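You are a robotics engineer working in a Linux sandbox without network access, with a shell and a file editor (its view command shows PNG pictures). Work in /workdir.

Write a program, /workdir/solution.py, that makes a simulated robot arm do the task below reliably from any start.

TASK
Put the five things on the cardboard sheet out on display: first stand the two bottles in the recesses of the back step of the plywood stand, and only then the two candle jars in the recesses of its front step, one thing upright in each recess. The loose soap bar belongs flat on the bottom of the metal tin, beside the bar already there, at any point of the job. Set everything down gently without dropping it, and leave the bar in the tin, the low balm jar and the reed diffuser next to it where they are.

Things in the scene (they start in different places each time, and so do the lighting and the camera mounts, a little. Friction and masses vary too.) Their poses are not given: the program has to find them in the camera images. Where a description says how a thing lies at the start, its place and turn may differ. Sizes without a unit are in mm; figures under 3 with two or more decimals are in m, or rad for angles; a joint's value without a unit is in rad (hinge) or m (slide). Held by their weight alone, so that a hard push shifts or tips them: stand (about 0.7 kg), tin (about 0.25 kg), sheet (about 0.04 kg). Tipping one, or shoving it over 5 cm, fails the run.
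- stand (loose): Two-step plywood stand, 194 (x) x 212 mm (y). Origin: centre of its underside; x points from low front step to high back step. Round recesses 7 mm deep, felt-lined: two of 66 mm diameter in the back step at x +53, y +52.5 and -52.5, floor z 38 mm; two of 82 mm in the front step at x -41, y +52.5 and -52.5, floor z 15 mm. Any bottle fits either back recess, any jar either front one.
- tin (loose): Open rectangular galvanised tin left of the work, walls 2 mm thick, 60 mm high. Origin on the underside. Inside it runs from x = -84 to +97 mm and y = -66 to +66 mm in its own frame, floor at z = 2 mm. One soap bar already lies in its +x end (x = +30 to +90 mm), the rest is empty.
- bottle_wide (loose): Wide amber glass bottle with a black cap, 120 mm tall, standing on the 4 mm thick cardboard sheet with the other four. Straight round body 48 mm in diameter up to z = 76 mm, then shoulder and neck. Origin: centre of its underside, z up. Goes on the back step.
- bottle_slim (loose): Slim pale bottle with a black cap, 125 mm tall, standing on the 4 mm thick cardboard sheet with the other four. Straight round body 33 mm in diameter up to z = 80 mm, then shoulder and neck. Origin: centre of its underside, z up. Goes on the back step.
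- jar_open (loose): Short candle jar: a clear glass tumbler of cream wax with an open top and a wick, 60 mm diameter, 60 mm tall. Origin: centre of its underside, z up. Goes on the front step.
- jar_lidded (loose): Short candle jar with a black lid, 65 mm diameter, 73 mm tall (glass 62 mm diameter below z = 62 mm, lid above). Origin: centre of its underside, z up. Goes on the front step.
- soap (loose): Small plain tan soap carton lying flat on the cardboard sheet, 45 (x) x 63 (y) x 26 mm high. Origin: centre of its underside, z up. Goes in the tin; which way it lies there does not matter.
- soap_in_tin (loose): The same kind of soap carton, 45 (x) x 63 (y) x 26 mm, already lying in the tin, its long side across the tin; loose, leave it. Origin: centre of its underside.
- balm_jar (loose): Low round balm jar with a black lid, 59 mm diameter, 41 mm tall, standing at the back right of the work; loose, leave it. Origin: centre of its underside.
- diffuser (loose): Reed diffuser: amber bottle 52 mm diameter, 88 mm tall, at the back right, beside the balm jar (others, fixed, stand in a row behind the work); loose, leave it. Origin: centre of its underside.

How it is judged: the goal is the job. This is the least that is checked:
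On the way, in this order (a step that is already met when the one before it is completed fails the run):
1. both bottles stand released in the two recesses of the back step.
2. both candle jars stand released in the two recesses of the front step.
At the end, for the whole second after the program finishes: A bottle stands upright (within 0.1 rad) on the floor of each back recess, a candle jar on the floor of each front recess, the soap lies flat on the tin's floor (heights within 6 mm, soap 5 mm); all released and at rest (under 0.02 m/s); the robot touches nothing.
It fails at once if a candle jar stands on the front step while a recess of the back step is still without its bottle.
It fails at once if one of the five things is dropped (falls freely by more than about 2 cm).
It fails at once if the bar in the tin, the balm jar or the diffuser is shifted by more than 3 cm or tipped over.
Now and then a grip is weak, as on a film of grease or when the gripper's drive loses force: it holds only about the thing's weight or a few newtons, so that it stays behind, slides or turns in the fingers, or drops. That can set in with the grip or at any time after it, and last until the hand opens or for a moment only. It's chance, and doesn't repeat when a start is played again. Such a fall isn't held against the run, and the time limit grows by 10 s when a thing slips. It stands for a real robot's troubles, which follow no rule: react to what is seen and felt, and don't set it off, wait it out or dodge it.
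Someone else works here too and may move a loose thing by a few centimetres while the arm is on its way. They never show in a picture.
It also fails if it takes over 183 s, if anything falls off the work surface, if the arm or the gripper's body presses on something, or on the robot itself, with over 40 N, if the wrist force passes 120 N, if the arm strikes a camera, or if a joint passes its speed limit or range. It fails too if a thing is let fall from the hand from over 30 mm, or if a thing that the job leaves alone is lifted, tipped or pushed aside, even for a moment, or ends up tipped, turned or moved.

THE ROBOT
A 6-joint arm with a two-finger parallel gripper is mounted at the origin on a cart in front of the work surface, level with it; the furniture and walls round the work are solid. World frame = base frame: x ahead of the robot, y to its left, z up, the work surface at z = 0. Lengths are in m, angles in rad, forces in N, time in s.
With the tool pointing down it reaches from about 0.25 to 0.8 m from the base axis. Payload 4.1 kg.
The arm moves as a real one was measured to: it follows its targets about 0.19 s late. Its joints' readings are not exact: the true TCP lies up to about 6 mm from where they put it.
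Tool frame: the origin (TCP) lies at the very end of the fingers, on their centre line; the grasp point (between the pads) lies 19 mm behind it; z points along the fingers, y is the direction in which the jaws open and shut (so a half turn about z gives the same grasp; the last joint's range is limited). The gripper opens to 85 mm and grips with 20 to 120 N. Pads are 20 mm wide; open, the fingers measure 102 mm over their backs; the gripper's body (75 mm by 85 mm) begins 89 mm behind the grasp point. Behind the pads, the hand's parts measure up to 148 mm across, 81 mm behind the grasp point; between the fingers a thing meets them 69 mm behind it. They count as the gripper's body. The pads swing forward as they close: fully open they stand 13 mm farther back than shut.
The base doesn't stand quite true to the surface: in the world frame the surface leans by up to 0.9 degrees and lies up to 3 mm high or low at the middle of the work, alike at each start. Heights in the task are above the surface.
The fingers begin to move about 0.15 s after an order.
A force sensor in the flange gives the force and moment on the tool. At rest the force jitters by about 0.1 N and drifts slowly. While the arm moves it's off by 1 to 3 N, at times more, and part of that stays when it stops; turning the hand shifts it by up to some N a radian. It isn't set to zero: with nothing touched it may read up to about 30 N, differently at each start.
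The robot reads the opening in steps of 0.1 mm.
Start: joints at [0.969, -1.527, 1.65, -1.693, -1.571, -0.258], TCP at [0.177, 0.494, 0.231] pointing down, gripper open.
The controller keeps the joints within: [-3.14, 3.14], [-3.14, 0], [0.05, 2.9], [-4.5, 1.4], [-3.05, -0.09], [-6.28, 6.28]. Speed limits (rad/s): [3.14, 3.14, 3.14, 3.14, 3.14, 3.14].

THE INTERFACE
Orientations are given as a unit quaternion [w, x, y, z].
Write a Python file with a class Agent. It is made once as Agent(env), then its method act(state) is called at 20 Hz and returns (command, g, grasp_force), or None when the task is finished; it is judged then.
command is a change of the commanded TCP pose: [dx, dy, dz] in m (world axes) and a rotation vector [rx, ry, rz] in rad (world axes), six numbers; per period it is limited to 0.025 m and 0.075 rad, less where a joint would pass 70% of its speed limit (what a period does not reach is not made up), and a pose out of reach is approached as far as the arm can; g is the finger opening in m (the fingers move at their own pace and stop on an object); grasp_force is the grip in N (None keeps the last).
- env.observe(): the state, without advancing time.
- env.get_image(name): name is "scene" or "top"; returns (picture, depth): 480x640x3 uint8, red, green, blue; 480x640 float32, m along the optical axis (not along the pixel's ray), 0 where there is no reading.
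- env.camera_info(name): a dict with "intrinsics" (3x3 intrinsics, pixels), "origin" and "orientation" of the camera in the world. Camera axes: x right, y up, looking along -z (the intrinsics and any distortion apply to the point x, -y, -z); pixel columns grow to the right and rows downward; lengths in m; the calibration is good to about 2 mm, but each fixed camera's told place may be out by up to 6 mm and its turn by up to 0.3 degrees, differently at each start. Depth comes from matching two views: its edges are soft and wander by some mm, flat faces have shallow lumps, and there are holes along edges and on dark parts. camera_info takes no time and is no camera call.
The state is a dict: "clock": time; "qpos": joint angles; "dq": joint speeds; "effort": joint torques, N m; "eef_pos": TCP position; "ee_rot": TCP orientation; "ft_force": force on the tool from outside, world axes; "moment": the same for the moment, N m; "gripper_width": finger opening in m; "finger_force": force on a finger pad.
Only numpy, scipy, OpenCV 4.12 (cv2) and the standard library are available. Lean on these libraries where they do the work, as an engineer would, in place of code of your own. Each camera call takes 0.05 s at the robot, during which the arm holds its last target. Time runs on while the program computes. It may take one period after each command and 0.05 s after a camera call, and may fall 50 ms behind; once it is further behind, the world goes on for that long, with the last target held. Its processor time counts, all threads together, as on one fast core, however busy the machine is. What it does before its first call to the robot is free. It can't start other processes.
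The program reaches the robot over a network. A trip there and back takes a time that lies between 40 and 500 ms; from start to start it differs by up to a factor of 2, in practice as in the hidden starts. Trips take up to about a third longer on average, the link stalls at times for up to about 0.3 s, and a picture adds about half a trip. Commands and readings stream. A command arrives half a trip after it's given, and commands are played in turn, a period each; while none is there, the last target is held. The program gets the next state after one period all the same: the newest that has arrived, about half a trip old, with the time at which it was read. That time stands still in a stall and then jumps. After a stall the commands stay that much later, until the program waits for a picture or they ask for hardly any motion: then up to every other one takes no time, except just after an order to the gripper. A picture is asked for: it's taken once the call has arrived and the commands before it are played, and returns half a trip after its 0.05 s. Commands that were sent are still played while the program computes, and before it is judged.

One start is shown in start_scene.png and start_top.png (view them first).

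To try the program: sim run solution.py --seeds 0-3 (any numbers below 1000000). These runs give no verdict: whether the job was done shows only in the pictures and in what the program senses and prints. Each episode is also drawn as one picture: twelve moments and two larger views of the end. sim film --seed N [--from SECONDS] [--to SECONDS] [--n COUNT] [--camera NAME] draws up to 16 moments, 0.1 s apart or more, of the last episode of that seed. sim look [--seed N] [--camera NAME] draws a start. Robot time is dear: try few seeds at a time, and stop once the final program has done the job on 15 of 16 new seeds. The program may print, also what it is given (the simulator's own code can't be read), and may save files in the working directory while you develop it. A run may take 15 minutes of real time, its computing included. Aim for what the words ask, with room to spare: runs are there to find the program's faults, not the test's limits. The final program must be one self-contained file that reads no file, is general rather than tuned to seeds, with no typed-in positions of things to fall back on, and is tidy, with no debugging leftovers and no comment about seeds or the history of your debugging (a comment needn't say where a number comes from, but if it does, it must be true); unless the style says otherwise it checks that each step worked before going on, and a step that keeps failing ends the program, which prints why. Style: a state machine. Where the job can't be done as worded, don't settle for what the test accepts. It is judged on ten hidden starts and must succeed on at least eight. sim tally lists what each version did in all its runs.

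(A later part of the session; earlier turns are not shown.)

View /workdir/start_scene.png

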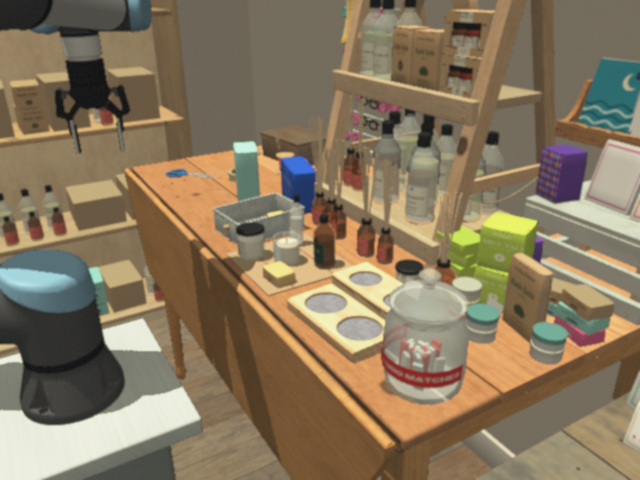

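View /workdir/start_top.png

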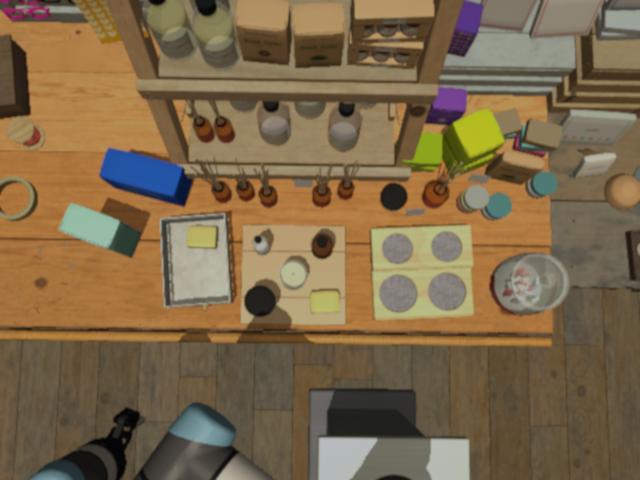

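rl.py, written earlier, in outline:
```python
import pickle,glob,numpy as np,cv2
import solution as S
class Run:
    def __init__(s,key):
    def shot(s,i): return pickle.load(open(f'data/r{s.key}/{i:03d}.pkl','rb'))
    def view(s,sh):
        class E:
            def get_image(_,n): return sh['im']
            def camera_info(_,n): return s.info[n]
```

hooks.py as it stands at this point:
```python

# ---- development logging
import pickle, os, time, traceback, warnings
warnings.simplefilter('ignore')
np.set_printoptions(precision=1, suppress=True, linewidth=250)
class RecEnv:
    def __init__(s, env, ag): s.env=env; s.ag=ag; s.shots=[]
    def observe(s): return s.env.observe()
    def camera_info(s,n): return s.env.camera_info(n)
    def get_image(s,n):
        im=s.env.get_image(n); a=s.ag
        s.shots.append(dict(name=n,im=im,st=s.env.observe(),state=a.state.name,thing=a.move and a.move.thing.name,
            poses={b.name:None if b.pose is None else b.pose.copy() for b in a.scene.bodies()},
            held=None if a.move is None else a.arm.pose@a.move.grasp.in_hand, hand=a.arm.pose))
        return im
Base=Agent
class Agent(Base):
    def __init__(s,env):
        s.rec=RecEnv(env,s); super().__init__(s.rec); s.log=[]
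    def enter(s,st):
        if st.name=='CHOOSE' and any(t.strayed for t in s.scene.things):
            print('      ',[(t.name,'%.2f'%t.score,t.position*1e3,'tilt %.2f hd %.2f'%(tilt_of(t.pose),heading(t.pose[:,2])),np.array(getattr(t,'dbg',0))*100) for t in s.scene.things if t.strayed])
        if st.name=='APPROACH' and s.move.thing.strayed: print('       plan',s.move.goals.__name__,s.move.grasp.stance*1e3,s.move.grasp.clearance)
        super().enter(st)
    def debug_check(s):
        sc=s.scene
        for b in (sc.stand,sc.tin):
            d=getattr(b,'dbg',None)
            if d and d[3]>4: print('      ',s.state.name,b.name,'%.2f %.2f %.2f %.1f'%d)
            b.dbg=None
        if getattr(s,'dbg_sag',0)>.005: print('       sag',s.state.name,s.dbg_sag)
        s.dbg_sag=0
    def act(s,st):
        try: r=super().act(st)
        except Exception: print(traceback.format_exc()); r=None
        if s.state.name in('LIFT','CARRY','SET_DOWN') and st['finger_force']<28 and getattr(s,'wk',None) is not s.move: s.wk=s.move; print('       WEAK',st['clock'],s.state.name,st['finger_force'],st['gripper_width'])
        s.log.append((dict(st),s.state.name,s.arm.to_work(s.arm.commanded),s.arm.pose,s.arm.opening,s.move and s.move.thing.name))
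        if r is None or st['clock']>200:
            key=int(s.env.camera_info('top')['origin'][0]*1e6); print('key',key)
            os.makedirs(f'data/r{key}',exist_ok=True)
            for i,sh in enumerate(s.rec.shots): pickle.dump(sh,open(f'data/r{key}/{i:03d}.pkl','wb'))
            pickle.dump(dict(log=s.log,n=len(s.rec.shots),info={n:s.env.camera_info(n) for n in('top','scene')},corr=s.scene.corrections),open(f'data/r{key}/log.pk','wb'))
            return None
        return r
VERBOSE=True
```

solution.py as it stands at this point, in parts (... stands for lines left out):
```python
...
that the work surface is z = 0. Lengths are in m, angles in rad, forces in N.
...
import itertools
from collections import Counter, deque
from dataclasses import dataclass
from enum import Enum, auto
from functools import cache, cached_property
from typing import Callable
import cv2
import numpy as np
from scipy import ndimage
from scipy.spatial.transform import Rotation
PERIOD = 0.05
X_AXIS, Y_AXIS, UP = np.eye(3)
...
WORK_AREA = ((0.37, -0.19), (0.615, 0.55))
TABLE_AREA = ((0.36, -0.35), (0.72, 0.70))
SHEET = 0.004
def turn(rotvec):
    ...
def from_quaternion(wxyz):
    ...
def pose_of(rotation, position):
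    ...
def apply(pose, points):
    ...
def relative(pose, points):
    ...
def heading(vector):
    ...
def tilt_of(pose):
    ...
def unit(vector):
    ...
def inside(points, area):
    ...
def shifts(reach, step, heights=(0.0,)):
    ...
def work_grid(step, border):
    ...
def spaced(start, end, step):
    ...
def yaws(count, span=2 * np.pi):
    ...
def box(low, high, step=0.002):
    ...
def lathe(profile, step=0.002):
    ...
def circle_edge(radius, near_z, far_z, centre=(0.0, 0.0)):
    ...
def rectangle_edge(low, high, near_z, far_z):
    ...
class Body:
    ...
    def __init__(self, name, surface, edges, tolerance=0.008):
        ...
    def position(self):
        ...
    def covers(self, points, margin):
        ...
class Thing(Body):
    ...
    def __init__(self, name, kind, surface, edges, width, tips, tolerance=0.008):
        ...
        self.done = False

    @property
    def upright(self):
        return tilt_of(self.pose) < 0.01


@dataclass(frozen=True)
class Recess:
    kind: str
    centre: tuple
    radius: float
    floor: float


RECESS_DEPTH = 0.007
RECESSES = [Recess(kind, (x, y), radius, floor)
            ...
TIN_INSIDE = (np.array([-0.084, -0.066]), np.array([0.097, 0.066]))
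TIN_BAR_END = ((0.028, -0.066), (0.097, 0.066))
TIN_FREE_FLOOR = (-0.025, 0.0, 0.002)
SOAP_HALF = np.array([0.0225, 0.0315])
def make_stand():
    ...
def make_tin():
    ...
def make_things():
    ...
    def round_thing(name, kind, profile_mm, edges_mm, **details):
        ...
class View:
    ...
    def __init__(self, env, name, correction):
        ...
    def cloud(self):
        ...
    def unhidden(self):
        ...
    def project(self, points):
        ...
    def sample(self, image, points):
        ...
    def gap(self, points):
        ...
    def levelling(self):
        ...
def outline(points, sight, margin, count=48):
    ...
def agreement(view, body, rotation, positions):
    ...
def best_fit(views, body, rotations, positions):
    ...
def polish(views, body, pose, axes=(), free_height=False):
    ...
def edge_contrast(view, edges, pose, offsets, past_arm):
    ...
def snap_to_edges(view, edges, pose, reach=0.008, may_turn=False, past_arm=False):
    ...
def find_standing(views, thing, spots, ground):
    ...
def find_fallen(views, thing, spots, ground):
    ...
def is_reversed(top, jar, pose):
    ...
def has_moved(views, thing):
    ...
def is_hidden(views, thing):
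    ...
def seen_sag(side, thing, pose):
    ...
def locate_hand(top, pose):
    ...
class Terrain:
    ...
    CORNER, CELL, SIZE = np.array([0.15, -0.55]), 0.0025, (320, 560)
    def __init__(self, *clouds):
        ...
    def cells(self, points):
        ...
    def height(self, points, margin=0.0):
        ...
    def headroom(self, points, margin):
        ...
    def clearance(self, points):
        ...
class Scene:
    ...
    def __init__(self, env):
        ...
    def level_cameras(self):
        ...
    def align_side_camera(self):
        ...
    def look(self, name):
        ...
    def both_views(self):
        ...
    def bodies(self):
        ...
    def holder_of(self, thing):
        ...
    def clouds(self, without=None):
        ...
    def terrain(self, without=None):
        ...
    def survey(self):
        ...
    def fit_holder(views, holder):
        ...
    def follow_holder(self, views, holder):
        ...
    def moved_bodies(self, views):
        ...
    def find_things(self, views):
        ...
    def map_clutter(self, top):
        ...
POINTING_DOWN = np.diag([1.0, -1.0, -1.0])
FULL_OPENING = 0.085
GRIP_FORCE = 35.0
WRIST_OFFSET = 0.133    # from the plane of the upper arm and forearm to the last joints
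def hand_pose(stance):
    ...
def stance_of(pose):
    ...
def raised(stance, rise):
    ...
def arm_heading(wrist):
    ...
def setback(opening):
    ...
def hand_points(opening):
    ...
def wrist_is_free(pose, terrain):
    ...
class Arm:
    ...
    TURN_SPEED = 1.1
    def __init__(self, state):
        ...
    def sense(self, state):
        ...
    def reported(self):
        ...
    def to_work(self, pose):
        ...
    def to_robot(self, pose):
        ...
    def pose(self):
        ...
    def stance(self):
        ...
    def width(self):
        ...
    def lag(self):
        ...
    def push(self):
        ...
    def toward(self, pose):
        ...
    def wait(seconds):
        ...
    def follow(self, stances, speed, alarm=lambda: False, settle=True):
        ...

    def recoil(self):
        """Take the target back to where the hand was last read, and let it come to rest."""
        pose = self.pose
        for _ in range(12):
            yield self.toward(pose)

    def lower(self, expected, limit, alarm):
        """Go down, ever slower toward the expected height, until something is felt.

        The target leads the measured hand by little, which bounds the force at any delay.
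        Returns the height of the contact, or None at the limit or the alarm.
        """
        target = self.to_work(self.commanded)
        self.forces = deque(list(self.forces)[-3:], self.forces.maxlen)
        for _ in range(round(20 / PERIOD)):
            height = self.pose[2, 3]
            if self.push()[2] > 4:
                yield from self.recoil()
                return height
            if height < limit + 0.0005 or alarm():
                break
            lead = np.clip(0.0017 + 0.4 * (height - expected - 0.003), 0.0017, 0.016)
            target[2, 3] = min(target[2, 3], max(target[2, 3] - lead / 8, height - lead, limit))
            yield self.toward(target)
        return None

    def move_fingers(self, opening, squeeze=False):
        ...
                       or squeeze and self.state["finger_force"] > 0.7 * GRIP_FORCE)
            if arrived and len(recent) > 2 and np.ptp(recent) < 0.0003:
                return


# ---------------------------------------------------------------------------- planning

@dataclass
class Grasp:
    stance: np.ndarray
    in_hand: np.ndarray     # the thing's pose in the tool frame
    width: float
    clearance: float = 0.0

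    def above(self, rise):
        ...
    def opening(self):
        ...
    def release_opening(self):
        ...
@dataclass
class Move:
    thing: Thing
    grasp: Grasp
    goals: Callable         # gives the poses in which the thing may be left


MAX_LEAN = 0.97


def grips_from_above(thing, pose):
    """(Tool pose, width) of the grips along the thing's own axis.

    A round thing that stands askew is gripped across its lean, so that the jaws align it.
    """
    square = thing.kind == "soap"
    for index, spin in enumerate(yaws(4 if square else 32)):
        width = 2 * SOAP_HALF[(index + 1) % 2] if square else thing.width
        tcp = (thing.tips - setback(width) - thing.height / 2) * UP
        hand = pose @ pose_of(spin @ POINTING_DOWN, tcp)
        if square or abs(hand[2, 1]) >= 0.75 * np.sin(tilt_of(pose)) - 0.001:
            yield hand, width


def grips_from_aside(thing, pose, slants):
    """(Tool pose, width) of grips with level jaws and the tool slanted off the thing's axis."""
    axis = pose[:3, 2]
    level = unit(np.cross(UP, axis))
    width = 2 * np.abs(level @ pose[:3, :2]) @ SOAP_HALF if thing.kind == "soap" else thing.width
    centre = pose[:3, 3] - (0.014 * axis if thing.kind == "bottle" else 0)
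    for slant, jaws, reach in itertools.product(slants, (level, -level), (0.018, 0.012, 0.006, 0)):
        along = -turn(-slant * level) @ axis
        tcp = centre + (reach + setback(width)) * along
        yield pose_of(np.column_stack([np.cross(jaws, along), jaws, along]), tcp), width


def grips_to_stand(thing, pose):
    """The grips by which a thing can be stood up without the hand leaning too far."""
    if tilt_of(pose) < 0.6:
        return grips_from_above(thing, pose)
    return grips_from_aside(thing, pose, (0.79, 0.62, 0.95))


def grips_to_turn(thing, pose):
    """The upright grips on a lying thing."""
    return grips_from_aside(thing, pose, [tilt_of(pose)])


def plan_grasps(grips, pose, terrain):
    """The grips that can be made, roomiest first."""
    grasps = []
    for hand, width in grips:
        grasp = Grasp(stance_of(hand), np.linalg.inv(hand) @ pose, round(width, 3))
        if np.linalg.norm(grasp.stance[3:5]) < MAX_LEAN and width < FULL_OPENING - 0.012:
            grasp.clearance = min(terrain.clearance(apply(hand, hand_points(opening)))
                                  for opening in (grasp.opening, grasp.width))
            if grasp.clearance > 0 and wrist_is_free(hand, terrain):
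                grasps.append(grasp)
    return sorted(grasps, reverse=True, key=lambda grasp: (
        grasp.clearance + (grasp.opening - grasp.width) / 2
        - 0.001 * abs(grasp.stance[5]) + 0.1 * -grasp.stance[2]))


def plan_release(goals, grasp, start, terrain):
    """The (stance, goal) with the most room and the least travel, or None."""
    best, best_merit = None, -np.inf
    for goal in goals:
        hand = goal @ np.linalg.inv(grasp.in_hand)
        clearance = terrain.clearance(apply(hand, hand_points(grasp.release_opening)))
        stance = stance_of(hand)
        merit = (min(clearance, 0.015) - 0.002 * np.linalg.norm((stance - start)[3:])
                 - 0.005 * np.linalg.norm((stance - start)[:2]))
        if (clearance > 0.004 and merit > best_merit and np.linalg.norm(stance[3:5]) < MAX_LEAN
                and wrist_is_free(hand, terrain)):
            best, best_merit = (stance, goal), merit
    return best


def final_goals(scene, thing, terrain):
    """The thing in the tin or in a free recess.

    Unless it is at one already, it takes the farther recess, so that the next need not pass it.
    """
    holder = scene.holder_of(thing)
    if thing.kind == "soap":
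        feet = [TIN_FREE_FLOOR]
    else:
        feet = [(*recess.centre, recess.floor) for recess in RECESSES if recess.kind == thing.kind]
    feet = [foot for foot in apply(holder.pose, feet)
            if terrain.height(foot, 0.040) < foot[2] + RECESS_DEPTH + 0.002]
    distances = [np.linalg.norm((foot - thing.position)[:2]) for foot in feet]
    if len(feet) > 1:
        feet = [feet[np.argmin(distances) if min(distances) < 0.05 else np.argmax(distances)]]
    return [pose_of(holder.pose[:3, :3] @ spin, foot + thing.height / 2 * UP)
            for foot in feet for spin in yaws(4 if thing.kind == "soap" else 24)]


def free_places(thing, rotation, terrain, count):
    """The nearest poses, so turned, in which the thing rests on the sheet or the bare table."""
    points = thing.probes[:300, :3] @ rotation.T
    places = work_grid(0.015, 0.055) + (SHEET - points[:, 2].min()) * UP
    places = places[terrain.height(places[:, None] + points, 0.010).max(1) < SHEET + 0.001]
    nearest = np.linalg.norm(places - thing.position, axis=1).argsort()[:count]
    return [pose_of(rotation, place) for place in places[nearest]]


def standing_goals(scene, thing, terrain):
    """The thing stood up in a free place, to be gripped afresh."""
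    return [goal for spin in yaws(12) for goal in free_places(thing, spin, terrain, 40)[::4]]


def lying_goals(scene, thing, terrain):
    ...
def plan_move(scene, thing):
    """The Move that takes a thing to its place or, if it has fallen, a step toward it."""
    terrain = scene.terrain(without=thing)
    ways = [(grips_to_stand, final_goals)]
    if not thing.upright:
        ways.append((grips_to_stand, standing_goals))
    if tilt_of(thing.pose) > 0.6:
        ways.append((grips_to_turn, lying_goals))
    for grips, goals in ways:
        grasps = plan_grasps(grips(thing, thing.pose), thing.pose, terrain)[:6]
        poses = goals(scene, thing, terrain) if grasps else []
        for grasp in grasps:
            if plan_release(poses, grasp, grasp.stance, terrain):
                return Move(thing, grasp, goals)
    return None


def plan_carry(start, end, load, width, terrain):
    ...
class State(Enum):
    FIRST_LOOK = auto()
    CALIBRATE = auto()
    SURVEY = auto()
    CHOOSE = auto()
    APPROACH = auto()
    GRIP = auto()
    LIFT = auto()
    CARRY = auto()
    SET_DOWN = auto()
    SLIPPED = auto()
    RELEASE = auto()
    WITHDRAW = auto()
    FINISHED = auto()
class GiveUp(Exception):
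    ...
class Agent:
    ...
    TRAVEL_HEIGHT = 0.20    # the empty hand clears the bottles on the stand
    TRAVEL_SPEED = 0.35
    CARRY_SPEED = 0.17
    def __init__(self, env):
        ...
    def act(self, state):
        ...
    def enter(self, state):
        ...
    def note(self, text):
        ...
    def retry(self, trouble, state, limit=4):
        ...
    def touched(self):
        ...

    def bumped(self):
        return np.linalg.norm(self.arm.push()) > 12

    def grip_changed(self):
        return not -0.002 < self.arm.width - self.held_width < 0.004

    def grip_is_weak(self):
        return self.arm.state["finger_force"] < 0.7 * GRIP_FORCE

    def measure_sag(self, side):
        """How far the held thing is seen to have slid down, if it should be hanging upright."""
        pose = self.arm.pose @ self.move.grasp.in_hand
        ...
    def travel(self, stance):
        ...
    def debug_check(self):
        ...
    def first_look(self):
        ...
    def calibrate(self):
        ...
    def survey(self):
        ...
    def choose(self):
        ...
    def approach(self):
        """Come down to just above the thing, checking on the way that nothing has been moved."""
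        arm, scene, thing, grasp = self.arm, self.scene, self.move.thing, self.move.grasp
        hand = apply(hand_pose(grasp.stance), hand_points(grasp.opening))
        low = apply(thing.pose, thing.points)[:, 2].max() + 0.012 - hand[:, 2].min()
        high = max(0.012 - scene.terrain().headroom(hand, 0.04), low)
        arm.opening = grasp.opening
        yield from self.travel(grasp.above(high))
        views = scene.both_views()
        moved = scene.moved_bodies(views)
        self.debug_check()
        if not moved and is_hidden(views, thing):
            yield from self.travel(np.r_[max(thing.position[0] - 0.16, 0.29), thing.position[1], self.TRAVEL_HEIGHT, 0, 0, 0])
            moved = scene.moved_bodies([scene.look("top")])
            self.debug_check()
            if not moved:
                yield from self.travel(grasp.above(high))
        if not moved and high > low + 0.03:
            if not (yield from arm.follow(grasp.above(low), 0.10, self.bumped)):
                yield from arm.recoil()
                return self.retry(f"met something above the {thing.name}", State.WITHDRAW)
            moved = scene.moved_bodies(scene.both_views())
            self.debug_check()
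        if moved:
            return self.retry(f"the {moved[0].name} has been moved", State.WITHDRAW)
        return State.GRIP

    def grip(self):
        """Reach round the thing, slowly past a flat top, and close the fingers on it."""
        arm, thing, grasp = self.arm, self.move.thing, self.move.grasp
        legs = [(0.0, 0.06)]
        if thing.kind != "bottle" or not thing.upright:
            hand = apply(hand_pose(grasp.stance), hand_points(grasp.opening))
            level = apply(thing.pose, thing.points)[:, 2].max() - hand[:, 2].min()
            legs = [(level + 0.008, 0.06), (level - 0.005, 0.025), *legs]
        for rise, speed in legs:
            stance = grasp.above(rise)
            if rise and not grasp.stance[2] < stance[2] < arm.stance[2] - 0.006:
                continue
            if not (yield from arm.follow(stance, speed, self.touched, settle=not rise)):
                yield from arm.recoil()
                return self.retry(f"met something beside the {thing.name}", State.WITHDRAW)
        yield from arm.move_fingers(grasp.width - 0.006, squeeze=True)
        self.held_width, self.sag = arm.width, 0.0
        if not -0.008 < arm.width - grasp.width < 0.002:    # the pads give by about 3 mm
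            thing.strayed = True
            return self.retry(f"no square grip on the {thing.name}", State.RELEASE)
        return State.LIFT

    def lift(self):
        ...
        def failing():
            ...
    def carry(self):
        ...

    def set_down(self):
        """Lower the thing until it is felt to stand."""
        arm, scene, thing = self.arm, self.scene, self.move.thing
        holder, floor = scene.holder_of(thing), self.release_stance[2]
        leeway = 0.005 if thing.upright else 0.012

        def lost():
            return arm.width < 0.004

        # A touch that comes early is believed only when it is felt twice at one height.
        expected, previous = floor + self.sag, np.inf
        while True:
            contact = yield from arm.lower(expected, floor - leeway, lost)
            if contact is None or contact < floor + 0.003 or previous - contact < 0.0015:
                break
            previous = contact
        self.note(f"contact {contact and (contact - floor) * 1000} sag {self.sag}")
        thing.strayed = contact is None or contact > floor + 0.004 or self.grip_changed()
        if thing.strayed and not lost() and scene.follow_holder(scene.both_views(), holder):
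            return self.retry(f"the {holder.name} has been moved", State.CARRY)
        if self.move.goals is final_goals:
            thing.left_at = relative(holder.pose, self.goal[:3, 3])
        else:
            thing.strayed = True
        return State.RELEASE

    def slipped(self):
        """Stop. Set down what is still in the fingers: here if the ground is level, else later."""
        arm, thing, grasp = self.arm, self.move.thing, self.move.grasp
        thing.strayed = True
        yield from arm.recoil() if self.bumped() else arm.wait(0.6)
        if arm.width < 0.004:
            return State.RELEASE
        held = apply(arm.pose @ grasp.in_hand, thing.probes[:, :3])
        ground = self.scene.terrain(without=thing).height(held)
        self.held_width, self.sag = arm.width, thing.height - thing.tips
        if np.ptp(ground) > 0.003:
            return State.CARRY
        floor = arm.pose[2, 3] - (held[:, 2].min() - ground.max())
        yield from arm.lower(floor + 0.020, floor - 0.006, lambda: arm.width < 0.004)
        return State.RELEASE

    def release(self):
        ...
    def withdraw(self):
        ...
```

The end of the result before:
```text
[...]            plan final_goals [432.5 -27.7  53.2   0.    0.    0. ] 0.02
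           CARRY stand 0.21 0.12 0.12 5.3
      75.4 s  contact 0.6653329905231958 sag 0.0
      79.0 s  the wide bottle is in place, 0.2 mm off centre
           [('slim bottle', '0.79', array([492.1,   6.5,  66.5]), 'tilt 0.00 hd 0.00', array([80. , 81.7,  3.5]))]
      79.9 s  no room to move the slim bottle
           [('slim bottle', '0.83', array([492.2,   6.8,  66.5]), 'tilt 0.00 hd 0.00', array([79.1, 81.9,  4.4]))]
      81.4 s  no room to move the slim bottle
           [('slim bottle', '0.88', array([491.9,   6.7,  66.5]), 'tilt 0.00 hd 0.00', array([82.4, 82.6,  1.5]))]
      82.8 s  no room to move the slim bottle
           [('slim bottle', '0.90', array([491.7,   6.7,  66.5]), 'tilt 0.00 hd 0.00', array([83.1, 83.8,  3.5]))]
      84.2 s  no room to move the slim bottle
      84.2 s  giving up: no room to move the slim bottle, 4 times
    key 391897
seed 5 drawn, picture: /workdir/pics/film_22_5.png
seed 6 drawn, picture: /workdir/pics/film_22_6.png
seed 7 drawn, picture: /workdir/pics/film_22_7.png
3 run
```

```bash
cd /workdir; sim film --seed 6 --from 67.8 --to 73 --n 16; python3 - <<'E'
from rl import *
cv2.imwrite('a.png',np.vstack([Run(375192).plot(66,86),Run(367406).plot(37,53),Run(391897).plot(37,60)]))
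r=Run(391897);ims=[r.shot(i) for i in(r.n-2,r.n-1)]
cv2.imwrite('b.png',np.hstack([cv2.resize(s['im'][0][170:370,200:500,::-1],None,fx=3,fy=3) for s in ims]))
print({k:v[:3,3]*1e3 for k,v in ims[0]['poses'].items()})
E
```

View /workdir/a.png

View /workdir/b.png

```text
picture: /workdir/pics/part_0_6.png
{'stand': array([507.5, 225.1,   0. ]), 'tin': array([474.6, 433.4,   0. ]), 'wide bottle': array([563.7, 274.3,  98. ]), 'slim bottle': array([491.9,   6.7,  66.5]), 'lidded jar': array([553.8,  18.4,  40.5]), 'open jar': array([505.3, -62.2,  34. ]), 'soap': array([446.1, 434.8,  17. ])}
```

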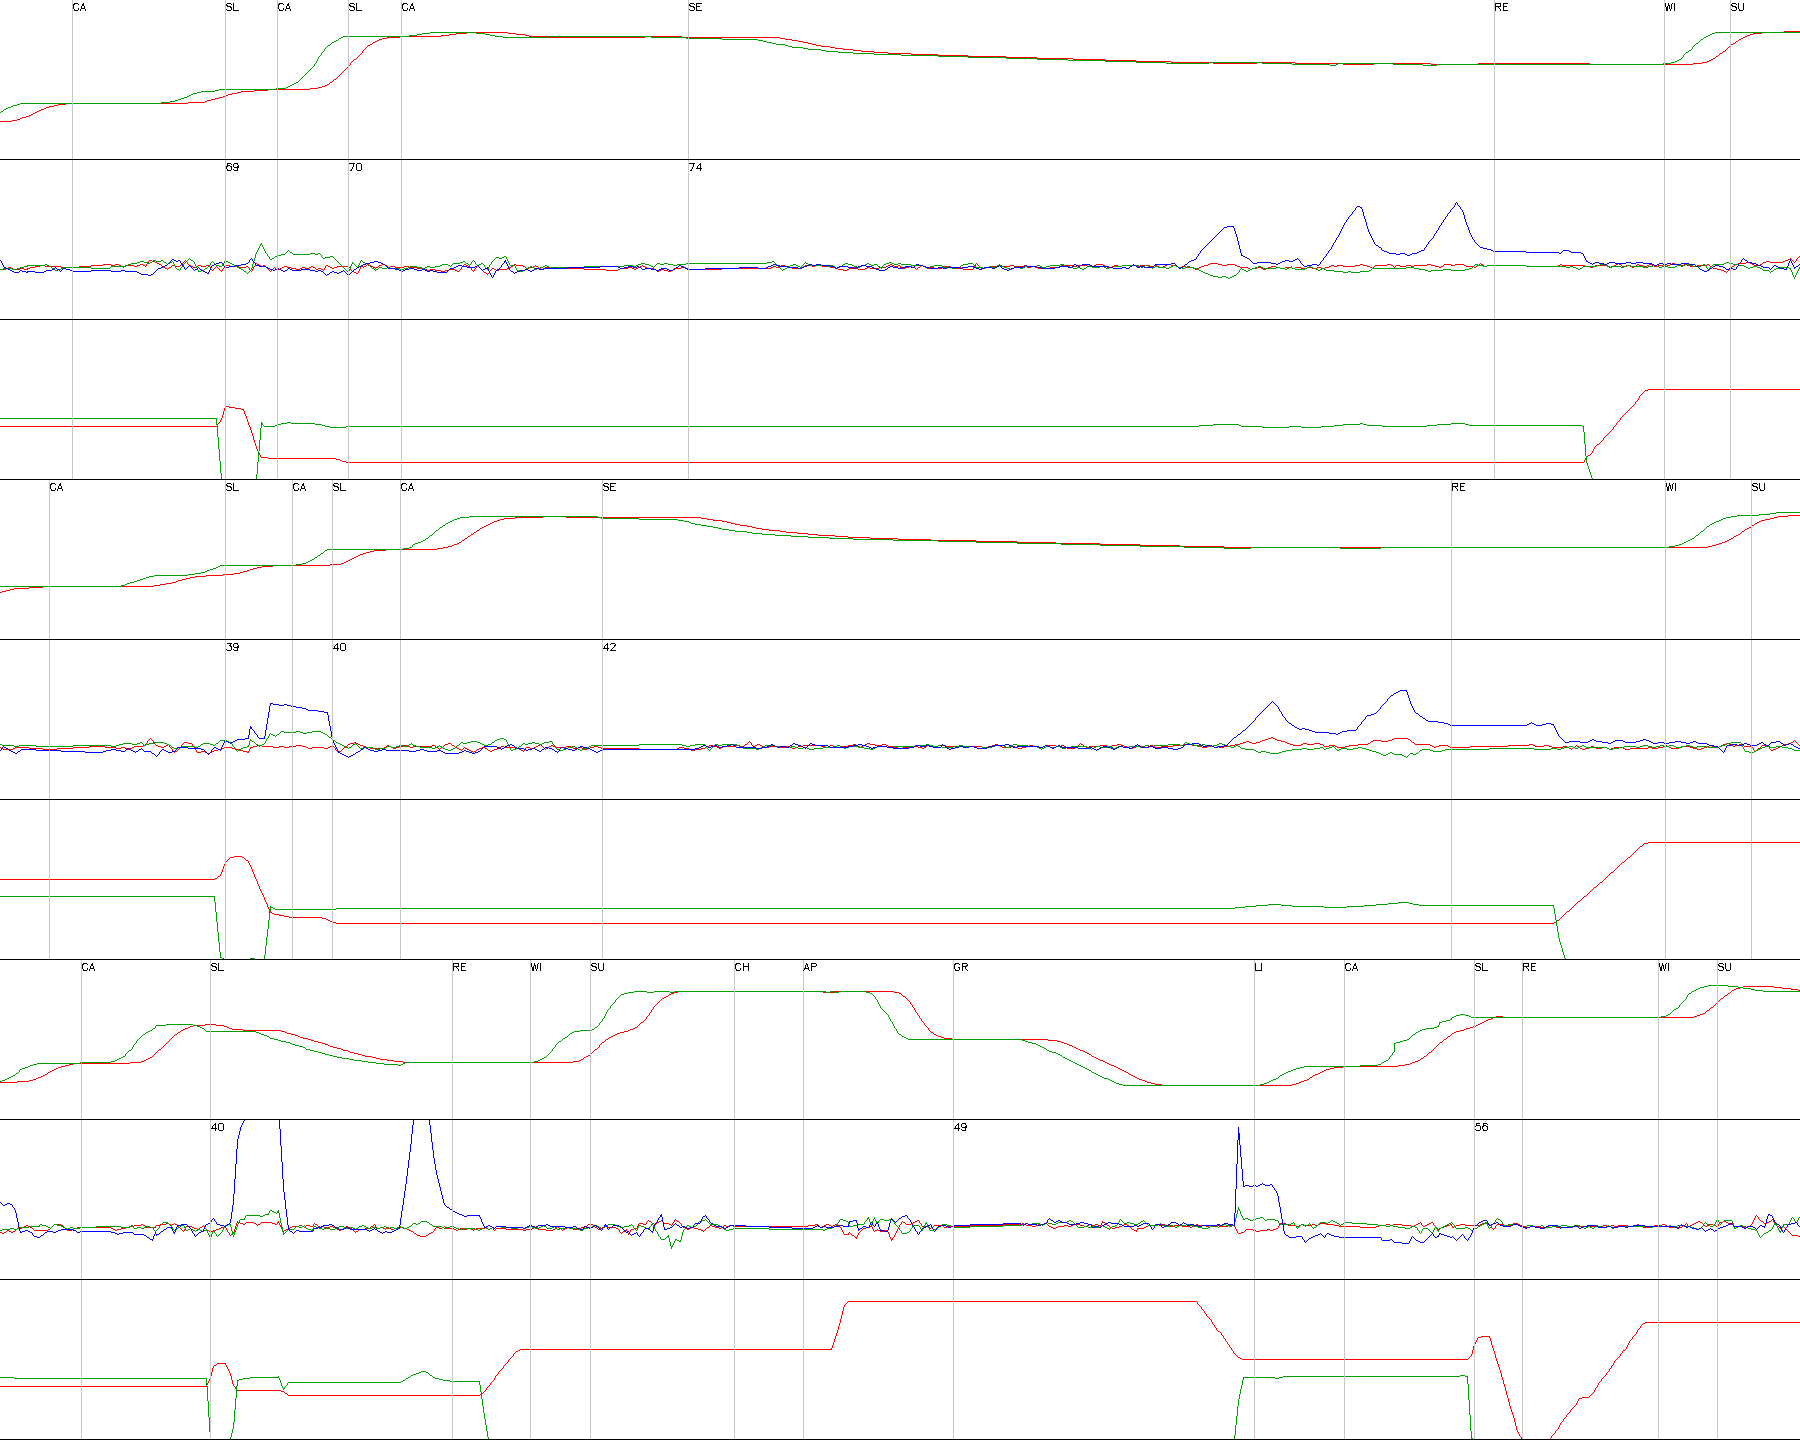

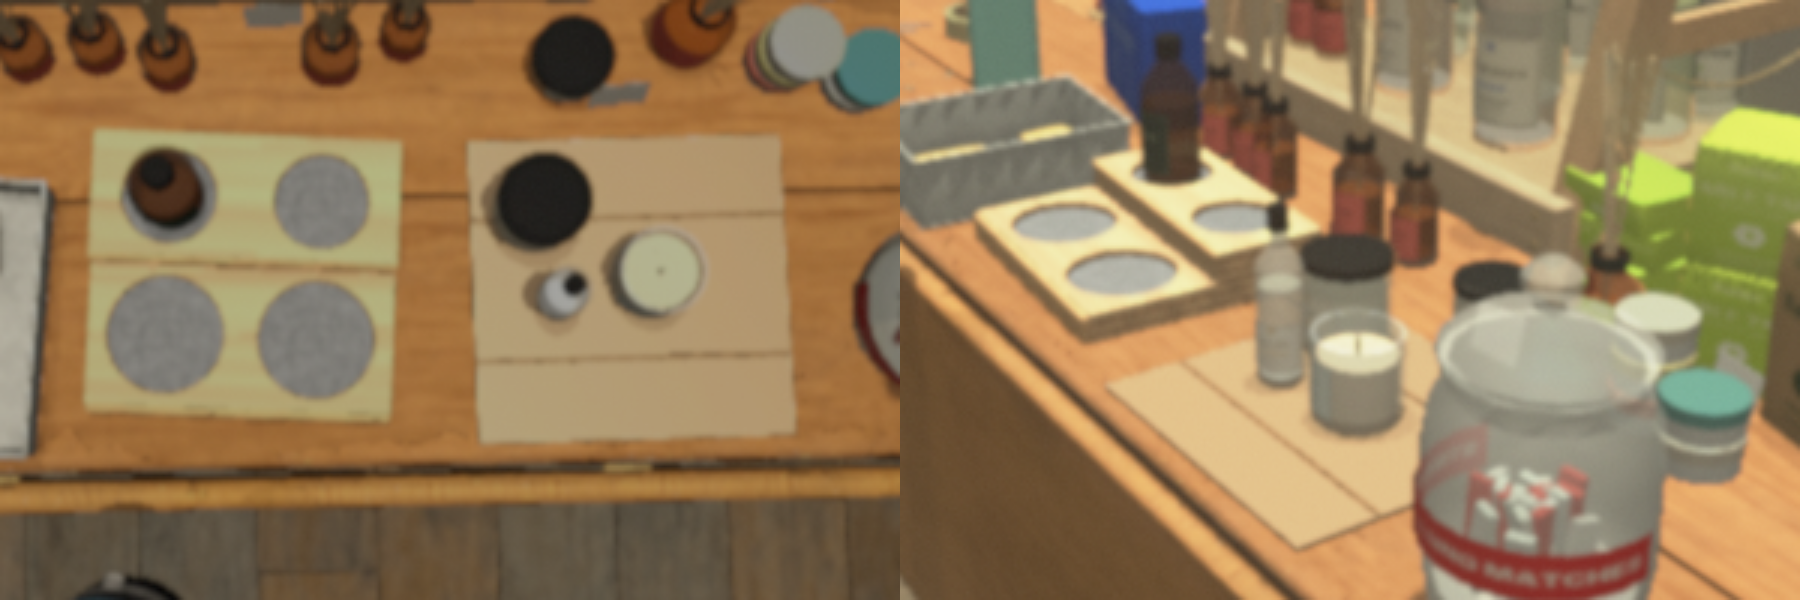

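```bash
cd /workdir; sim film --seed 6 --from 35.8 --to 41 --n 12; python3 - <<'E'
from rl import *
r=Run(375192)
for l in r.log:
    if 35.8<l[0]['clock']<38.2: print('%.2f'%l[0]['clock'],l[1],l[2][:3,3]*1e3,l[3][:3,3]*1e3,l[0]['ft_force'],'%.1f'%(l[0]['gripper_width']*1e3))
F=np.array([l[0]['ft_force'] for l in r.log]);i=np.linalg.norm(F-np.median(F,0),axis=1).argmax();print(r.log[i][0]['clock'],r.log[i][1])
E
```

View /workdir/pics/part_1_6.png

```text
picture: /workdir/pics/part_1_6.png
35.84 CARRY [549.4  42.3 123.7] [550.6  91.9  95.5] [-4.3 13.1 -1.1] 45.0
35.88 CARRY [549.2  34.1 124.1] [550.6  87.3  99.2] [-4.4 13.6 -0.7] 45.0
35.94 CARRY [548.9  25.6 124.2] [550.5  80.6 104.7] [-3.6 13.  -0.9] 45.0
35.98 CARRY [548.7  17.1 124.2] [550.4  75.7 108.5] [-4.1 13.3 -0.9] 45.0
36.03 CARRY [548.5   8.6 124.2] [550.3  69.4 112.7] [-4.3 13.7 -0.3] 45.0
36.09 CARRY [548.3   0.1 124.2] [550.1  61.6 116.7] [-5.6 13.5  0.4] 45.0
36.12 CARRY [548.   -8.4 124.2] [550.1  58.  118. ] [-4.7 13.8  0.9] 45.0
36.17 CARRY [547.8 -16.9 124.2] [549.9  50.6 120.2] [-4.2 13.7  1.2] 45.0
36.24 CARRY [547.6 -25.4 124.2] [549.5  38.9 122.2] [-3.6 13.7  1.4] 45.0
36.29 SLIPPED [547.6 -25.4 124.2] [549.4  30.8 122.9] [-3.8 12.3  2.1] 51.1
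36.34 SLIPPED [547.6 -25.4 124.2] [549.2  22.5 123.5] [-3.3 13.1  1.2] 57.3
36.38 SLIPPED [547.6 -25.4 124.2] [549.   15.6 123.8] [-4.6 13.7  1.8] 57.9
36.40 SLIPPED [547.6 -25.4 124.2] [548.9  12.8 123.8] [-4.1 13.3  0.9] 58.0
36.40 SLIPPED [547.6 -25.4 124.2] [548.9  12.8 123.8] [-4.1 13.3  0.9] 58.0
36.40 SLIPPED [547.6 -25.4 124.2] [548.9  12.8 123.8] [-4.1 13.3  0.9] 58.0
36.40 SLIPPED [547.6 -25.4 124.2] [548.9  12.8 123.8] [-4.1 13.3  0.9] 58.0
36.63 SLIPPED [547.6 -25.4 124.2] [548.2 -18.8 124.4] [-3.3 15.4  7.1] 41.7
36.68 SLIPPED [547.6 -25.4 124.2] [548.1 -21.2 124.6] [-3.8 15.2  6.7] 41.5
36.74 SLIPPED [547.6 -25.4 124.2] [548.  -22.9 124.6] [-3.7 15.4  6.5] 41.5
36.79 SLIPPED [547.6 -25.4 124.2] [547.9 -23.8 124.6] [-3.7 15.3  6.5] 41.5
36.84 SLIPPED [547.6 -25.4 124.2] [547.9 -24.3 124.6] [-3.6 15.3  6.3] 41.5
36.89 SLIPPED [547.6 -25.4 123.3] [547.9 -24.6 124.6] [-3.7 15.8  6. ] 41.5
36.93 SLIPPED [547.6 -25.4 122.4] [547.9 -24.8 124.6] [-4.  15.8  6.1] 41.5
36.98 SLIPPED [547.6 -25.4 121.4] [547.9 -24.9 124.6] [-4.2 15.3  6.2] 41.5
37.04 SLIPPED [547.6 -25.4 120.5] [547.9 -25.  124.6] [-3.7 15.3  6.1] 41.4
37.07 SLIPPED [547.6 -25.4 119.6] [547.9 -25.  124.6] [-3.7 15.8  6.1] 41.4
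37.13 SLIPPED [547.6 -25.4 118.7] [547.9 -25.  124.6] [-3.6 16.   6.2] 41.4
37.19 SLIPPED [547.6 -25.4 117.7] [547.9 -25.1 124.5] [-3.6 15.6  9. ] 41.5
37.23 SLIPPED [548.1 -25.1 124.3] [548.1 -25.1 124.3] [-3.5 15.4 12.2] 41.5
37.27 SLIPPED [548.1 -25.1 124.3] [548.3 -25.2 124.1] [-3.6 15.4 16.4] 41.5
37.34 SLIPPED [548.1 -25.1 124.3] [548.7 -25.3 123.9] [-3.1 15.3 24.8] 41.5
37.39 SLIPPED [548.1 -25.1 124.3] [549.1 -25.4 123.6] [-3.3 15.5 31.8] 41.5
37.42 SLIPPED [548.1 -25.1 124.3] [549.4 -25.5 123.5] [-3.5 14.9 36.5] 41.5
37.48 SLIPPED [548.1 -25.1 124.3] [549.9 -25.6 123.2] [-3.8 15.4 44.1] 41.5
37.53 SLIPPED [548.1 -25.1 124.3] [549.9 -25.4 123.5] [-3.5 15.9 32.8] 41.5
37.58 SLIPPED [548.1 -25.1 124.3] [549.5 -25.3 123.8] [-3.3 16.1 23.3] 41.5
37.62 SLIPPED [548.1 -25.1 124.3] [549.1 -25.1 124. ] [-3.4 15.7 17.3] 41.5
37.69 SLIPPED [548.1 -25.1 124.3] [548.7 -25.  124.3] [-3.5 15.5 10.5] 41.5
37.74 SLIPPED [548.1 -25.1 124.3] [548.5 -24.9 124.4] [-3.6 15.3  8.3] 41.5
37.79 SLIPPED [548.1 -25.1 124.3] [548.4 -24.9 124.5] [-3.3 15.4  6.7] 41.5
37.84 RELEASE [548.1 -25.1 124.3] [548.4 -24.9 124.5] [-3.4 15.1  6.3] 41.4
37.89 RELEASE [548.1 -25.1 124.3] [548.4 -24.8 124.5] [-3.3 15.6  5.9] 41.4
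37.93 RELEASE [548.1 -25.1 124.3] [548.3 -24.8 124.6] [-3.9 15.6  5.8] 41.4
37.98 RELEASE [548.1 -25.1 124.3] [548.3 -24.8 124.6] [-3.3 15.   6.5] 41.4
38.02 RELEASE [548.1 -25.1 124.3] [548.3 -24.8 124.6] [-3.6 15.3  6. ] 41.3
38.09 RELEASE [548.1 -25.1 124.3] [548.3 -24.8 124.6] [-3.6 15.4  5.9] 41.3
38.14 RELEASE [548.1 -25.1 124.3] [548.3 -24.8 124.6] [-3.5 15.1  5.9] 41.3
38.18 RELEASE [548.1 -25.1 124.3] [548.3 -24.8 124.6] [-3.5 15.   5.6] 41.3
134.85 SLIPPED
```

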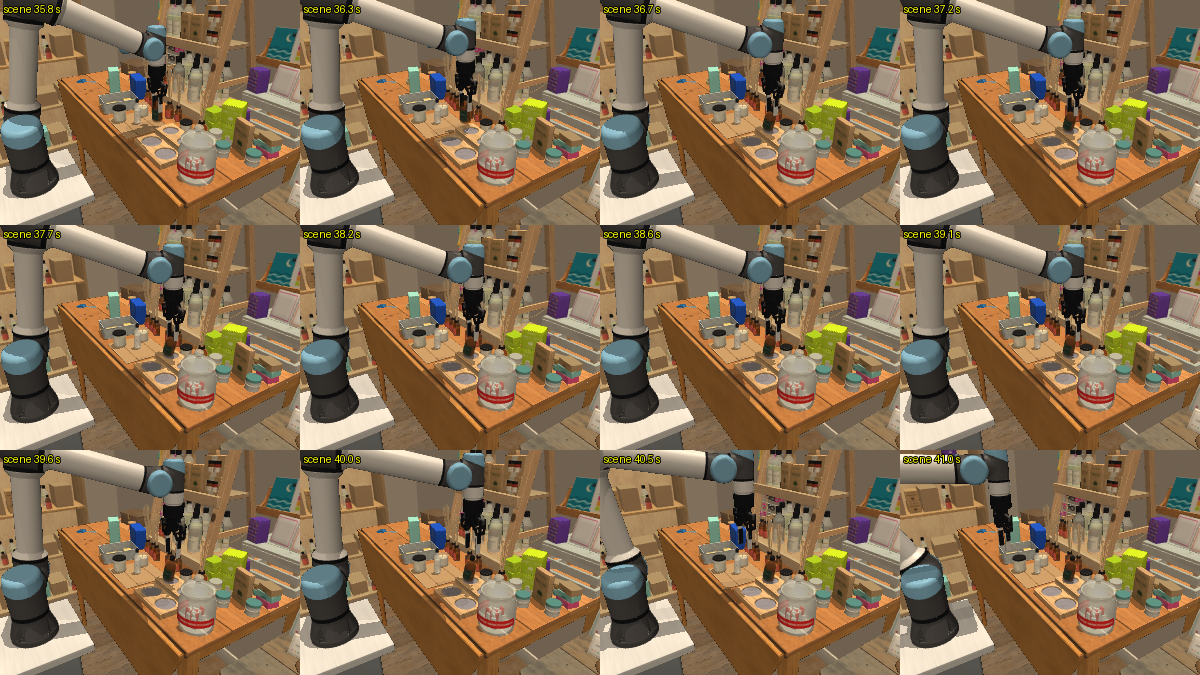

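```bash
cd /workdir; python3 - <<'E'
s=open('solution.py').read()
def rep(a,b,n=1):
    global s
    assert s.count(a)==n,(a,s.count(a))
    s=s.replace(a,b)
a=s.index("@dataclass\nclass Grasp:");b=s.index("def plan_release(")
s=s[:a]+'''MAX_LEAN = 0.97


@dataclass
class Grasp:
    stance: np.ndarray
    in_hand: np.ndarray     # the thing's pose in the tool frame
    width: float
    opening: float
    clearance: float        # sideways room round the open hand

    @property
    def release_opening(self):
        return min(self.width + 0.018, self.opening)

    @property
    def merit(self):
        """High for room on both sides of the fingers, a deep grip and little spin."""
        inner = (self.opening - self.width) / 2
        return (min(self.clearance, inner) + 0.5 * (self.clearance + inner)
                - 0.1 * self.stance[2] - 0.001 * abs(self.stance[5]))

    def above(self, rise):
        """The stance at a height above the grip, on the line along which the hand comes in."""
        along_axis = self.in_hand[2, 2] < -0.99
        back = -hand_pose(self.stance)[:3, 2] if along_axis else UP
        return self.stance + np.r_[rise * back / back[2], 0, 0, 0]


@dataclass
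class Move:
    thing: Thing
    grasp: Grasp
    goals: Callable         # gives the poses in which the thing may be left


def grips_from_above(thing, pose, tips):
    """(Tool pose, width) of the grips along the thing's own axis, with the tips at a height.

    A round thing that stands askew is gripped across its lean, so that the jaws align it.
    """
    square = thing.kind == "soap"
    gripped = thing.points[thing.points[:, 2] > tips - thing.height / 2]
    for spin in yaws(4 if square else 32):
        width = np.ptp(gripped @ spin[:, 1])
        hand = pose @ pose_of(spin @ POINTING_DOWN, (tips - setback(width) - thing.height / 2) * UP)
        if square or abs(hand[2, 1]) >= 0.75 * np.sin(tilt_of(pose)) - 0.001:
            yield hand, width


def grips_from_aside(thing, pose, slants, slides=(0.0,)):
    """(Tool pose, width) of grips with level jaws and the tool slanted off the thing's axis."""
    axis = pose[:3, 2]
    level = unit(np.cross(UP, axis))
    width = np.ptp(thing.points @ (level @ pose[:3, :3]))
    balance = pose[:3, 3] - (0.014 * axis if thing.kind == "bottle" else 0)
    for slant, slide, jaws, reach in itertools.product(slants, slides, (level, -level),
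                                                       (0.018, 0.012, 0.006, 0.0)):
        along = -turn(-slant * level) @ axis
        tcp = balance + slide * axis + (reach + setback(width)) * along
        yield pose_of(np.column_stack([np.cross(jaws, along), jaws, along]), tcp), width


def grips_to_stand(thing):
    """The grips by which a thing can be stood up without the hand leaning too far."""
    if tilt_of(thing.pose) < 0.6:
        return grips_from_above(thing, thing.pose, thing.tips)
    return grips_from_aside(thing, thing.pose, (0.79, 0.62, 0.95))


def grips_by_the_top(thing):
    """Shallow grips on a standing thing that is hemmed in."""
    return grips_from_above(thing, thing.pose, thing.height - 0.015)


def grips_to_turn(thing):
    """Grips with the hand upright on a lying thing."""
    slides = (0.0, -0.020, 0.020) if thing.kind == "bottle" else (0.0,)
    return grips_from_aside(thing, thing.pose, [tilt_of(thing.pose)], slides)


def plan_grasps(grips, pose, terrain):
    """The grips that can be made on a thing at a pose, best first."""
    grasps = []
    for hand, width in grips:
        stance, width = stance_of(hand), round(width, 3)
        if (np.linalg.norm(stance[3:5]) > MAX_LEAN or width > FULL_OPENING - 0.012
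                or not wrist_is_free(hand, terrain)):
            continue
        shut = terrain.clearance(apply(hand, hand_points(width)))
        for spare in (0.030, 0.015) if shut else ():
            opening = min(width + spare, FULL_OPENING)
            clearance = min(shut, terrain.clearance(apply(hand, hand_points(opening))))
            if clearance:
                grasps.append(Grasp(stance, np.linalg.inv(hand) @ pose, width, opening, clearance))
    return sorted(grasps, key=lambda grasp: -grasp.merit)


'''+s[b:]
rep('''    if tilt_of(thing.pose) > 0.6:
        ways.append((grips_to_turn, lying_goals))
''','''    if tilt_of(thing.pose) < 0.6:
        ways.append((grips_by_the_top, final_goals))
    else:
        ways.append((grips_to_turn, lying_goals))
''')
rep("grips(thing, thing.pose), thing.pose","grips(thing), thing.pose")
rep("def lower(self, expected, limit, alarm):","def lower(self, expected, limit, alarm, creep=0.0017):")
rep("np.clip(0.0017 + 0.4 * (height - expected - 0.003), 0.0017, 0.016)","np.clip(creep + 0.4 * (height - expected - 0.003), creep, 0.016)")
rep("The target leads the measured hand by little, which bounds the force at any delay.","There the target leads the measured hand by only `creep`, which bounds the force\n        whatever the delay.")
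rep("        Returns the height of the contact, or None at the limit or the alarm.","        Returns the height of the contact, or None at the limit or the alarm.")
rep('''        if np.ptp(ground) > 0.003:
            return State.CARRY
        floor = arm.pose[2, 3] - (held[:, 2].min() - ground.max())
        yield from arm.lower(floor + 0.020, floor - 0.006, lambda: arm.width < 0.004)
''','''        if np.ptp(ground) > RECESS_DEPTH + 0.002:
            return State.CARRY
        floor = arm.pose[2, 3] - (held[:, 2].min() - ground.min())
        yield from arm.lower(floor + self.sag, floor - 0.004, self.hand_is_empty, creep=0.0025)
''')
rep("        yield from arm.recoil() if self.bumped() else arm.wait(0.6)\n        if arm.width < 0.004:","        yield from arm.recoil() if self.bumped() else arm.wait(0.6)\n        if self.hand_is_empty():")
rep('''    def grip_is_weak(self):''','''    def hand_is_empty(self):
        return self.arm.width < 0.004

    def grip_is_weak(self):''')
rep('''        yield from arm.recoil()
        yield from arm.lower(grasp.stance[2], grasp.stance[2] - 0.002, lambda: arm.width < 0.004)
''','''        yield from arm.wait(0.5)
        yield from arm.lower(np.inf, grasp.stance[2], self.hand_is_empty, creep=0.0025)
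''')
rep('''
        def lost():
            return arm.width < 0.004

''','\n')
rep("floor - leeway, lost)","floor - leeway, self.hand_is_empty)")
rep("        if thing.strayed and not lost() and scene.follow_holder(scene.both_views(), holder):","        if (thing.strayed and not self.hand_is_empty()\n                and scene.follow_holder(scene.both_views(), holder)):")
open('solution.py','w').write(s)
E
cat > topple.py <<'E'

# ---- development fault injection
Logged=Agent
class Agent(Logged):
    def __init__(s,env):
        super().__init__(env); s.todo=dict(TOPPLE)
    def carry(s):
        th=s.move.thing
        if th.name not in s.todo: return (yield from super().carry())
        h=s.todo.pop(th.name)+s.env.camera_info('top')['origin'][0]*7000; a=s.arm;g=s.move.grasp;te=s.scene.terrain(th)
        for k in range(12):
            ax=np.array([np.cos(h+k*.52),np.sin(h+k*.52),0])
            goals=[p for p in free_places(th,turn(np.pi/2*ax),te,30)]
            goals=[pose_of(turn(.93*ax)@turn(sp*UP),p[:3,3]*[1,1,0]) for p in goals for sp in np.arange(0,6.28,.2 if th.kind!='soap' else 9)]
            if th.kind=='soap': goals=[pose_of(turn(.93*ax)@turn((heading(ax)+q*np.pi/2)*UP),p[:3,3]) for p in goals for q in range(4)]
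            goals=[p for p in goals if abs((p@np.linalg.inv(g.in_hand))[2,1])<.1]
            for p in goals: p[2,3]=.008-(th.points@p[:3,:3].T)[:,2].min()
            pl=plan_release(goals,g,a.stance,te)
            if pl: break
        if not pl: print('no topple'); return (yield from super().carry())
        print('       TOPPLE',th.name,a.state['clock'])
        yield from a.follow(plan_carry(a.stance,pl[0],apply(g.in_hand,th.probes[:500,:3]),g.width,te),.2)
        yield from a.follow(pl[0],.08)
        th.strayed=True
        return State.RELEASE
E
(cat solution.py hooks.py topple.py; echo "TOPPLE={'slim bottle':0,'wide bottle':2,'open jar':4}") | sed "s/st\['clock'\]>200/st['clock']>260/" > dev.py; sim run dev.py --seeds 8-11
```

```text
seed 8: stopped at 193.01 s: out of time (193.01 s, 8.96 s of it while the program computed)
  peaks (forces smoothed over 0.04 s; joint_speed as a share of its limit): {'wrist_N': 16.95, 'joint_speed': 0.46}; upsets: ['stand was moved 16 mm at 5.8 s']
  printed:
           WEAK 18.6333 LIFT 25.94447761774063 0.043662
      27.7 s  contact -0.15581040086288037 sag 0.0
      31.5 s  the soap is in place, 3.7 mm off centre
           TOPPLE wide bottle 43.425
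           [('wide bottle', '0.91', array([536.7, 223.4,  27.4]), 'tilt 1.54 hd 1.46', array([ 4.5,  7.3, 15.2]))]
           plan final_goals [ 534.7  204.7   19.6 -586.5   63.8 1462.4] 0.015
      71.6 s  contact 3.0435752945577876 sag 0.0
      76.6 s  the wide bottle is in place, 2.4 mm off centre
           TOPPLE slim bottle 84.6833
           [('slim bottle', '0.50', array([696.9, 163.4,  81.5]), 'tilt 0.17 hd 2.96', array([18.4, 25.2, 17.3]))]
           plan final_goals [  688.9   164.8   128.2   -30.7  -170.2 -1175.9] 0.02
           APPROACH stand 0.17 0.23 0.24 4.2
     108.1 s  no square grip on the slim bottle
           [('slim bottle', '0.91', array([445.8, 280.3,  19.3]), 'tilt 1.57 hd -1.59', array([11.7, 13.9,  8.7]))]
           plan final_goals [ 446.   294.9   18.4  620.7   -9.6 1555.3] 0.02
     129.8 s  contact 1.0175911227130463 sag 0.0
     134.5 s  the slim bottle is in place, 2.1 mm off centre
     149.8 s  contact 1.0687739939828356 sag 0.0
     153.5 s  the lidded jar is in place, 4.6 mm off centre
           TOPPLE open jar 164.2667
           [('open jar', '0.61', array([517.6, 312.6,  34. ]), 'tilt 0.00 hd 0.00', array([59. , 59.4,  2.4]))]
           plan final_goals [517.6 312.6  29.9   0.    0.  589. ] 0.02
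     178.9 s  no square grip on the open jar
           [('open jar', '0.61', array([517.4, 315.5,  34. ]), 'tilt 0.00 hd 0.00', array([58. , 59.9,  9.7]))]
           plan final_goals [517.4 315.5  29.9   0.    0.  785.4] 0.02
seed 9: ran (101.54 s, 6.17 s of it while the program computed)
  peaks (forces smoothed over 0.04 s; joint_speed as a share of its limit): {'wrist_N': 12.35, 'joint_speed': 0.56}; upsets: ['stand was moved 22 mm at 4.7 s']
  printed:
      33.7 s  contact -1.3228061442534245 sag 0.0
      37.6 s  the soap is in place, 4.8 mm off centre
           TOPPLE wide bottle 46.0667
           [('wide bottle', '0.97', array([422.6,  -3.7,  28.4]), 'tilt 1.54 hd -1.94', array([14.4, 22.1, 14.2]))]
           plan final_goals [ 429.4   13.9   20.6  550.1 -213.5 1200.6] 0.02
      73.3 s  contact -0.8351153125627925 sag 0.0
      77.5 s  the wide bottle is in place, 1.4 mm off centre
           TOPPLE slim bottle 86.1417
           [('slim bottle', '0.77', array([461.5, -59.3,  22.3]), 'tilt 1.62 hd 2.36', array([14.4, 15.2,  6.2]))]
      94.8 s  no room to move the slim bottle
           [('slim bottle', '0.75', array([460.3, -59. ,  22.6]), 'tilt 1.60 hd 2.34', array([11.6, 21.1, 16.7]))]
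      96.6 s  no room to move the slim bottle
           [('slim bottle', '0.75', array([460.5, -58.3,  22.3]), 'tilt 1.62 hd 2.36', array([31.6, 19.2, 18.8]))]
      98.3 s  no room to move the slim bottle
           [('slim bottle', '0.76', array([460.4, -59.2,  22. ]), 'tilt 1.62 hd 2.36', array([53.4, 58.7, 17.3]))]
     100.0 s  no room to move the slim bottle
     100.0 s  giving up: no room to move the slim bottle, 4 times
    key 364987
seed 10: ran (43.25 s, 2.77 s of it while the program computed)
  peaks (forces smoothed over 0.04 s; joint_speed as a share of its limit): {'wrist_N': 11.29, 'joint_speed': 0.54}
  printed:
       0.0 s  cannot find the tin
           APPROACH tin 0.26 0.43 0.41 8.7
           TOPPLE slim bottle 16.7333
      24.0 s  cannot find the tin
      25.1 s  cannot find the tin
           [('slim bottle', '0.59', array([678.5, 335.1,  66.5]), 'tilt 0.00 hd 0.00', array([38.9, 45. ,  6.9]))]
           APPROACH tin 0.27 0.42 0.47 10.6
           TOPPLE wide bottle 34.3333
      41.2 s  cannot find the tin
      41.2 s  giving up: cannot find the tin, 4 times
    key 380045
seed 11: stopped at 183.01 s: out of time (183.01 s, 8.82 s of it while the program computed)
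  peaks (forces smoothed over 0.04 s; joint_speed as a share of its limit): {'wrist_N': 16.36, 'joint_speed': 0.62}
  printed:
           TOPPLE wide bottle 14.625
           [('wide bottle', '0.93', array([415.8, 158.3,  26.7]), 'tilt 1.57 hd 2.63', array([20.8, 24.8,  9.8]))]
           plan final_goals [ 432.5  149.    19.6 -302.  -542.4 -508.1] 0.02
      37.5 s  contact 3.1937495206855044 sag 0.0
      41.4 s  the wide bottle is in place, 1.5 mm off centre
      58.1 s  contact 1.680825814109459 sag 0.0
      61.8 s  the soap is in place, 1.9 mm off centre
           TOPPLE slim bottle 68.875
           [('slim bottle', '0.98', array([443.3, 258.3,  19. ]), 'tilt 1.60 hd -0.88', array([14.4, 20.3, 18.6]))]
           plan final_goals [ 431.6  272.3   13.8  501.6  416.3 -878.2] 0.02
      90.1 s  contact 2.6631140643077753 sag 0.0
      94.0 s  the slim bottle is in place, 2.3 mm off centre
     108.3 s  contact -0.5054776837261008 sag 0.0
     112.0 s  the lidded jar is in place, 1.4 mm off centre
           TOPPLE open jar 119.8417
           [('open jar', '0.49', array([527. , 265.4,  34. ]), 'tilt 0.00 hd 0.00', array([49.2, 52.7, 18.4]))]
           plan final_goals [527.  265.4  29.9   0.    0.    0. ] 0.02
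     140.5 s  contact -0.47359899470281186 sag 0.0
     143.9 s  the open jar is not in its place
           [('open jar', '0.51', array([439.7,  12.2,  45. ]), 'tilt 0.00 hd 0.00', array([49.2, 52.7, 18.4]))]
           plan final_goals [ 439.7   12.2   40.9    0.     0.  -392.7] 0.02
     160.4 s  contact 1.454198916746273 sag 0.0
     163.8 s  the open jar is not in its place
           [('open jar', '0.60', array([462.9,  11.7,  45. ]), 'tilt 0.00 hd 0.00', array([49.2, 52.7, 18.4]))]
           plan final_goals [ 462.9   11.7   40.9    0.     0.  -196.3] 0.02
     180.3 s  contact 0.806173262359787 sag 0.0
seed 8 drawn, picture: /workdir/pics/film_26_8.png
seed 9 drawn, picture: /workdir/pics/film_26_9.png
seed 10 drawn, picture: /workdir/pics/film_26_10.png
seed 11 drawn, picture: /workdir/pics/film_26_11.png
4 run
```

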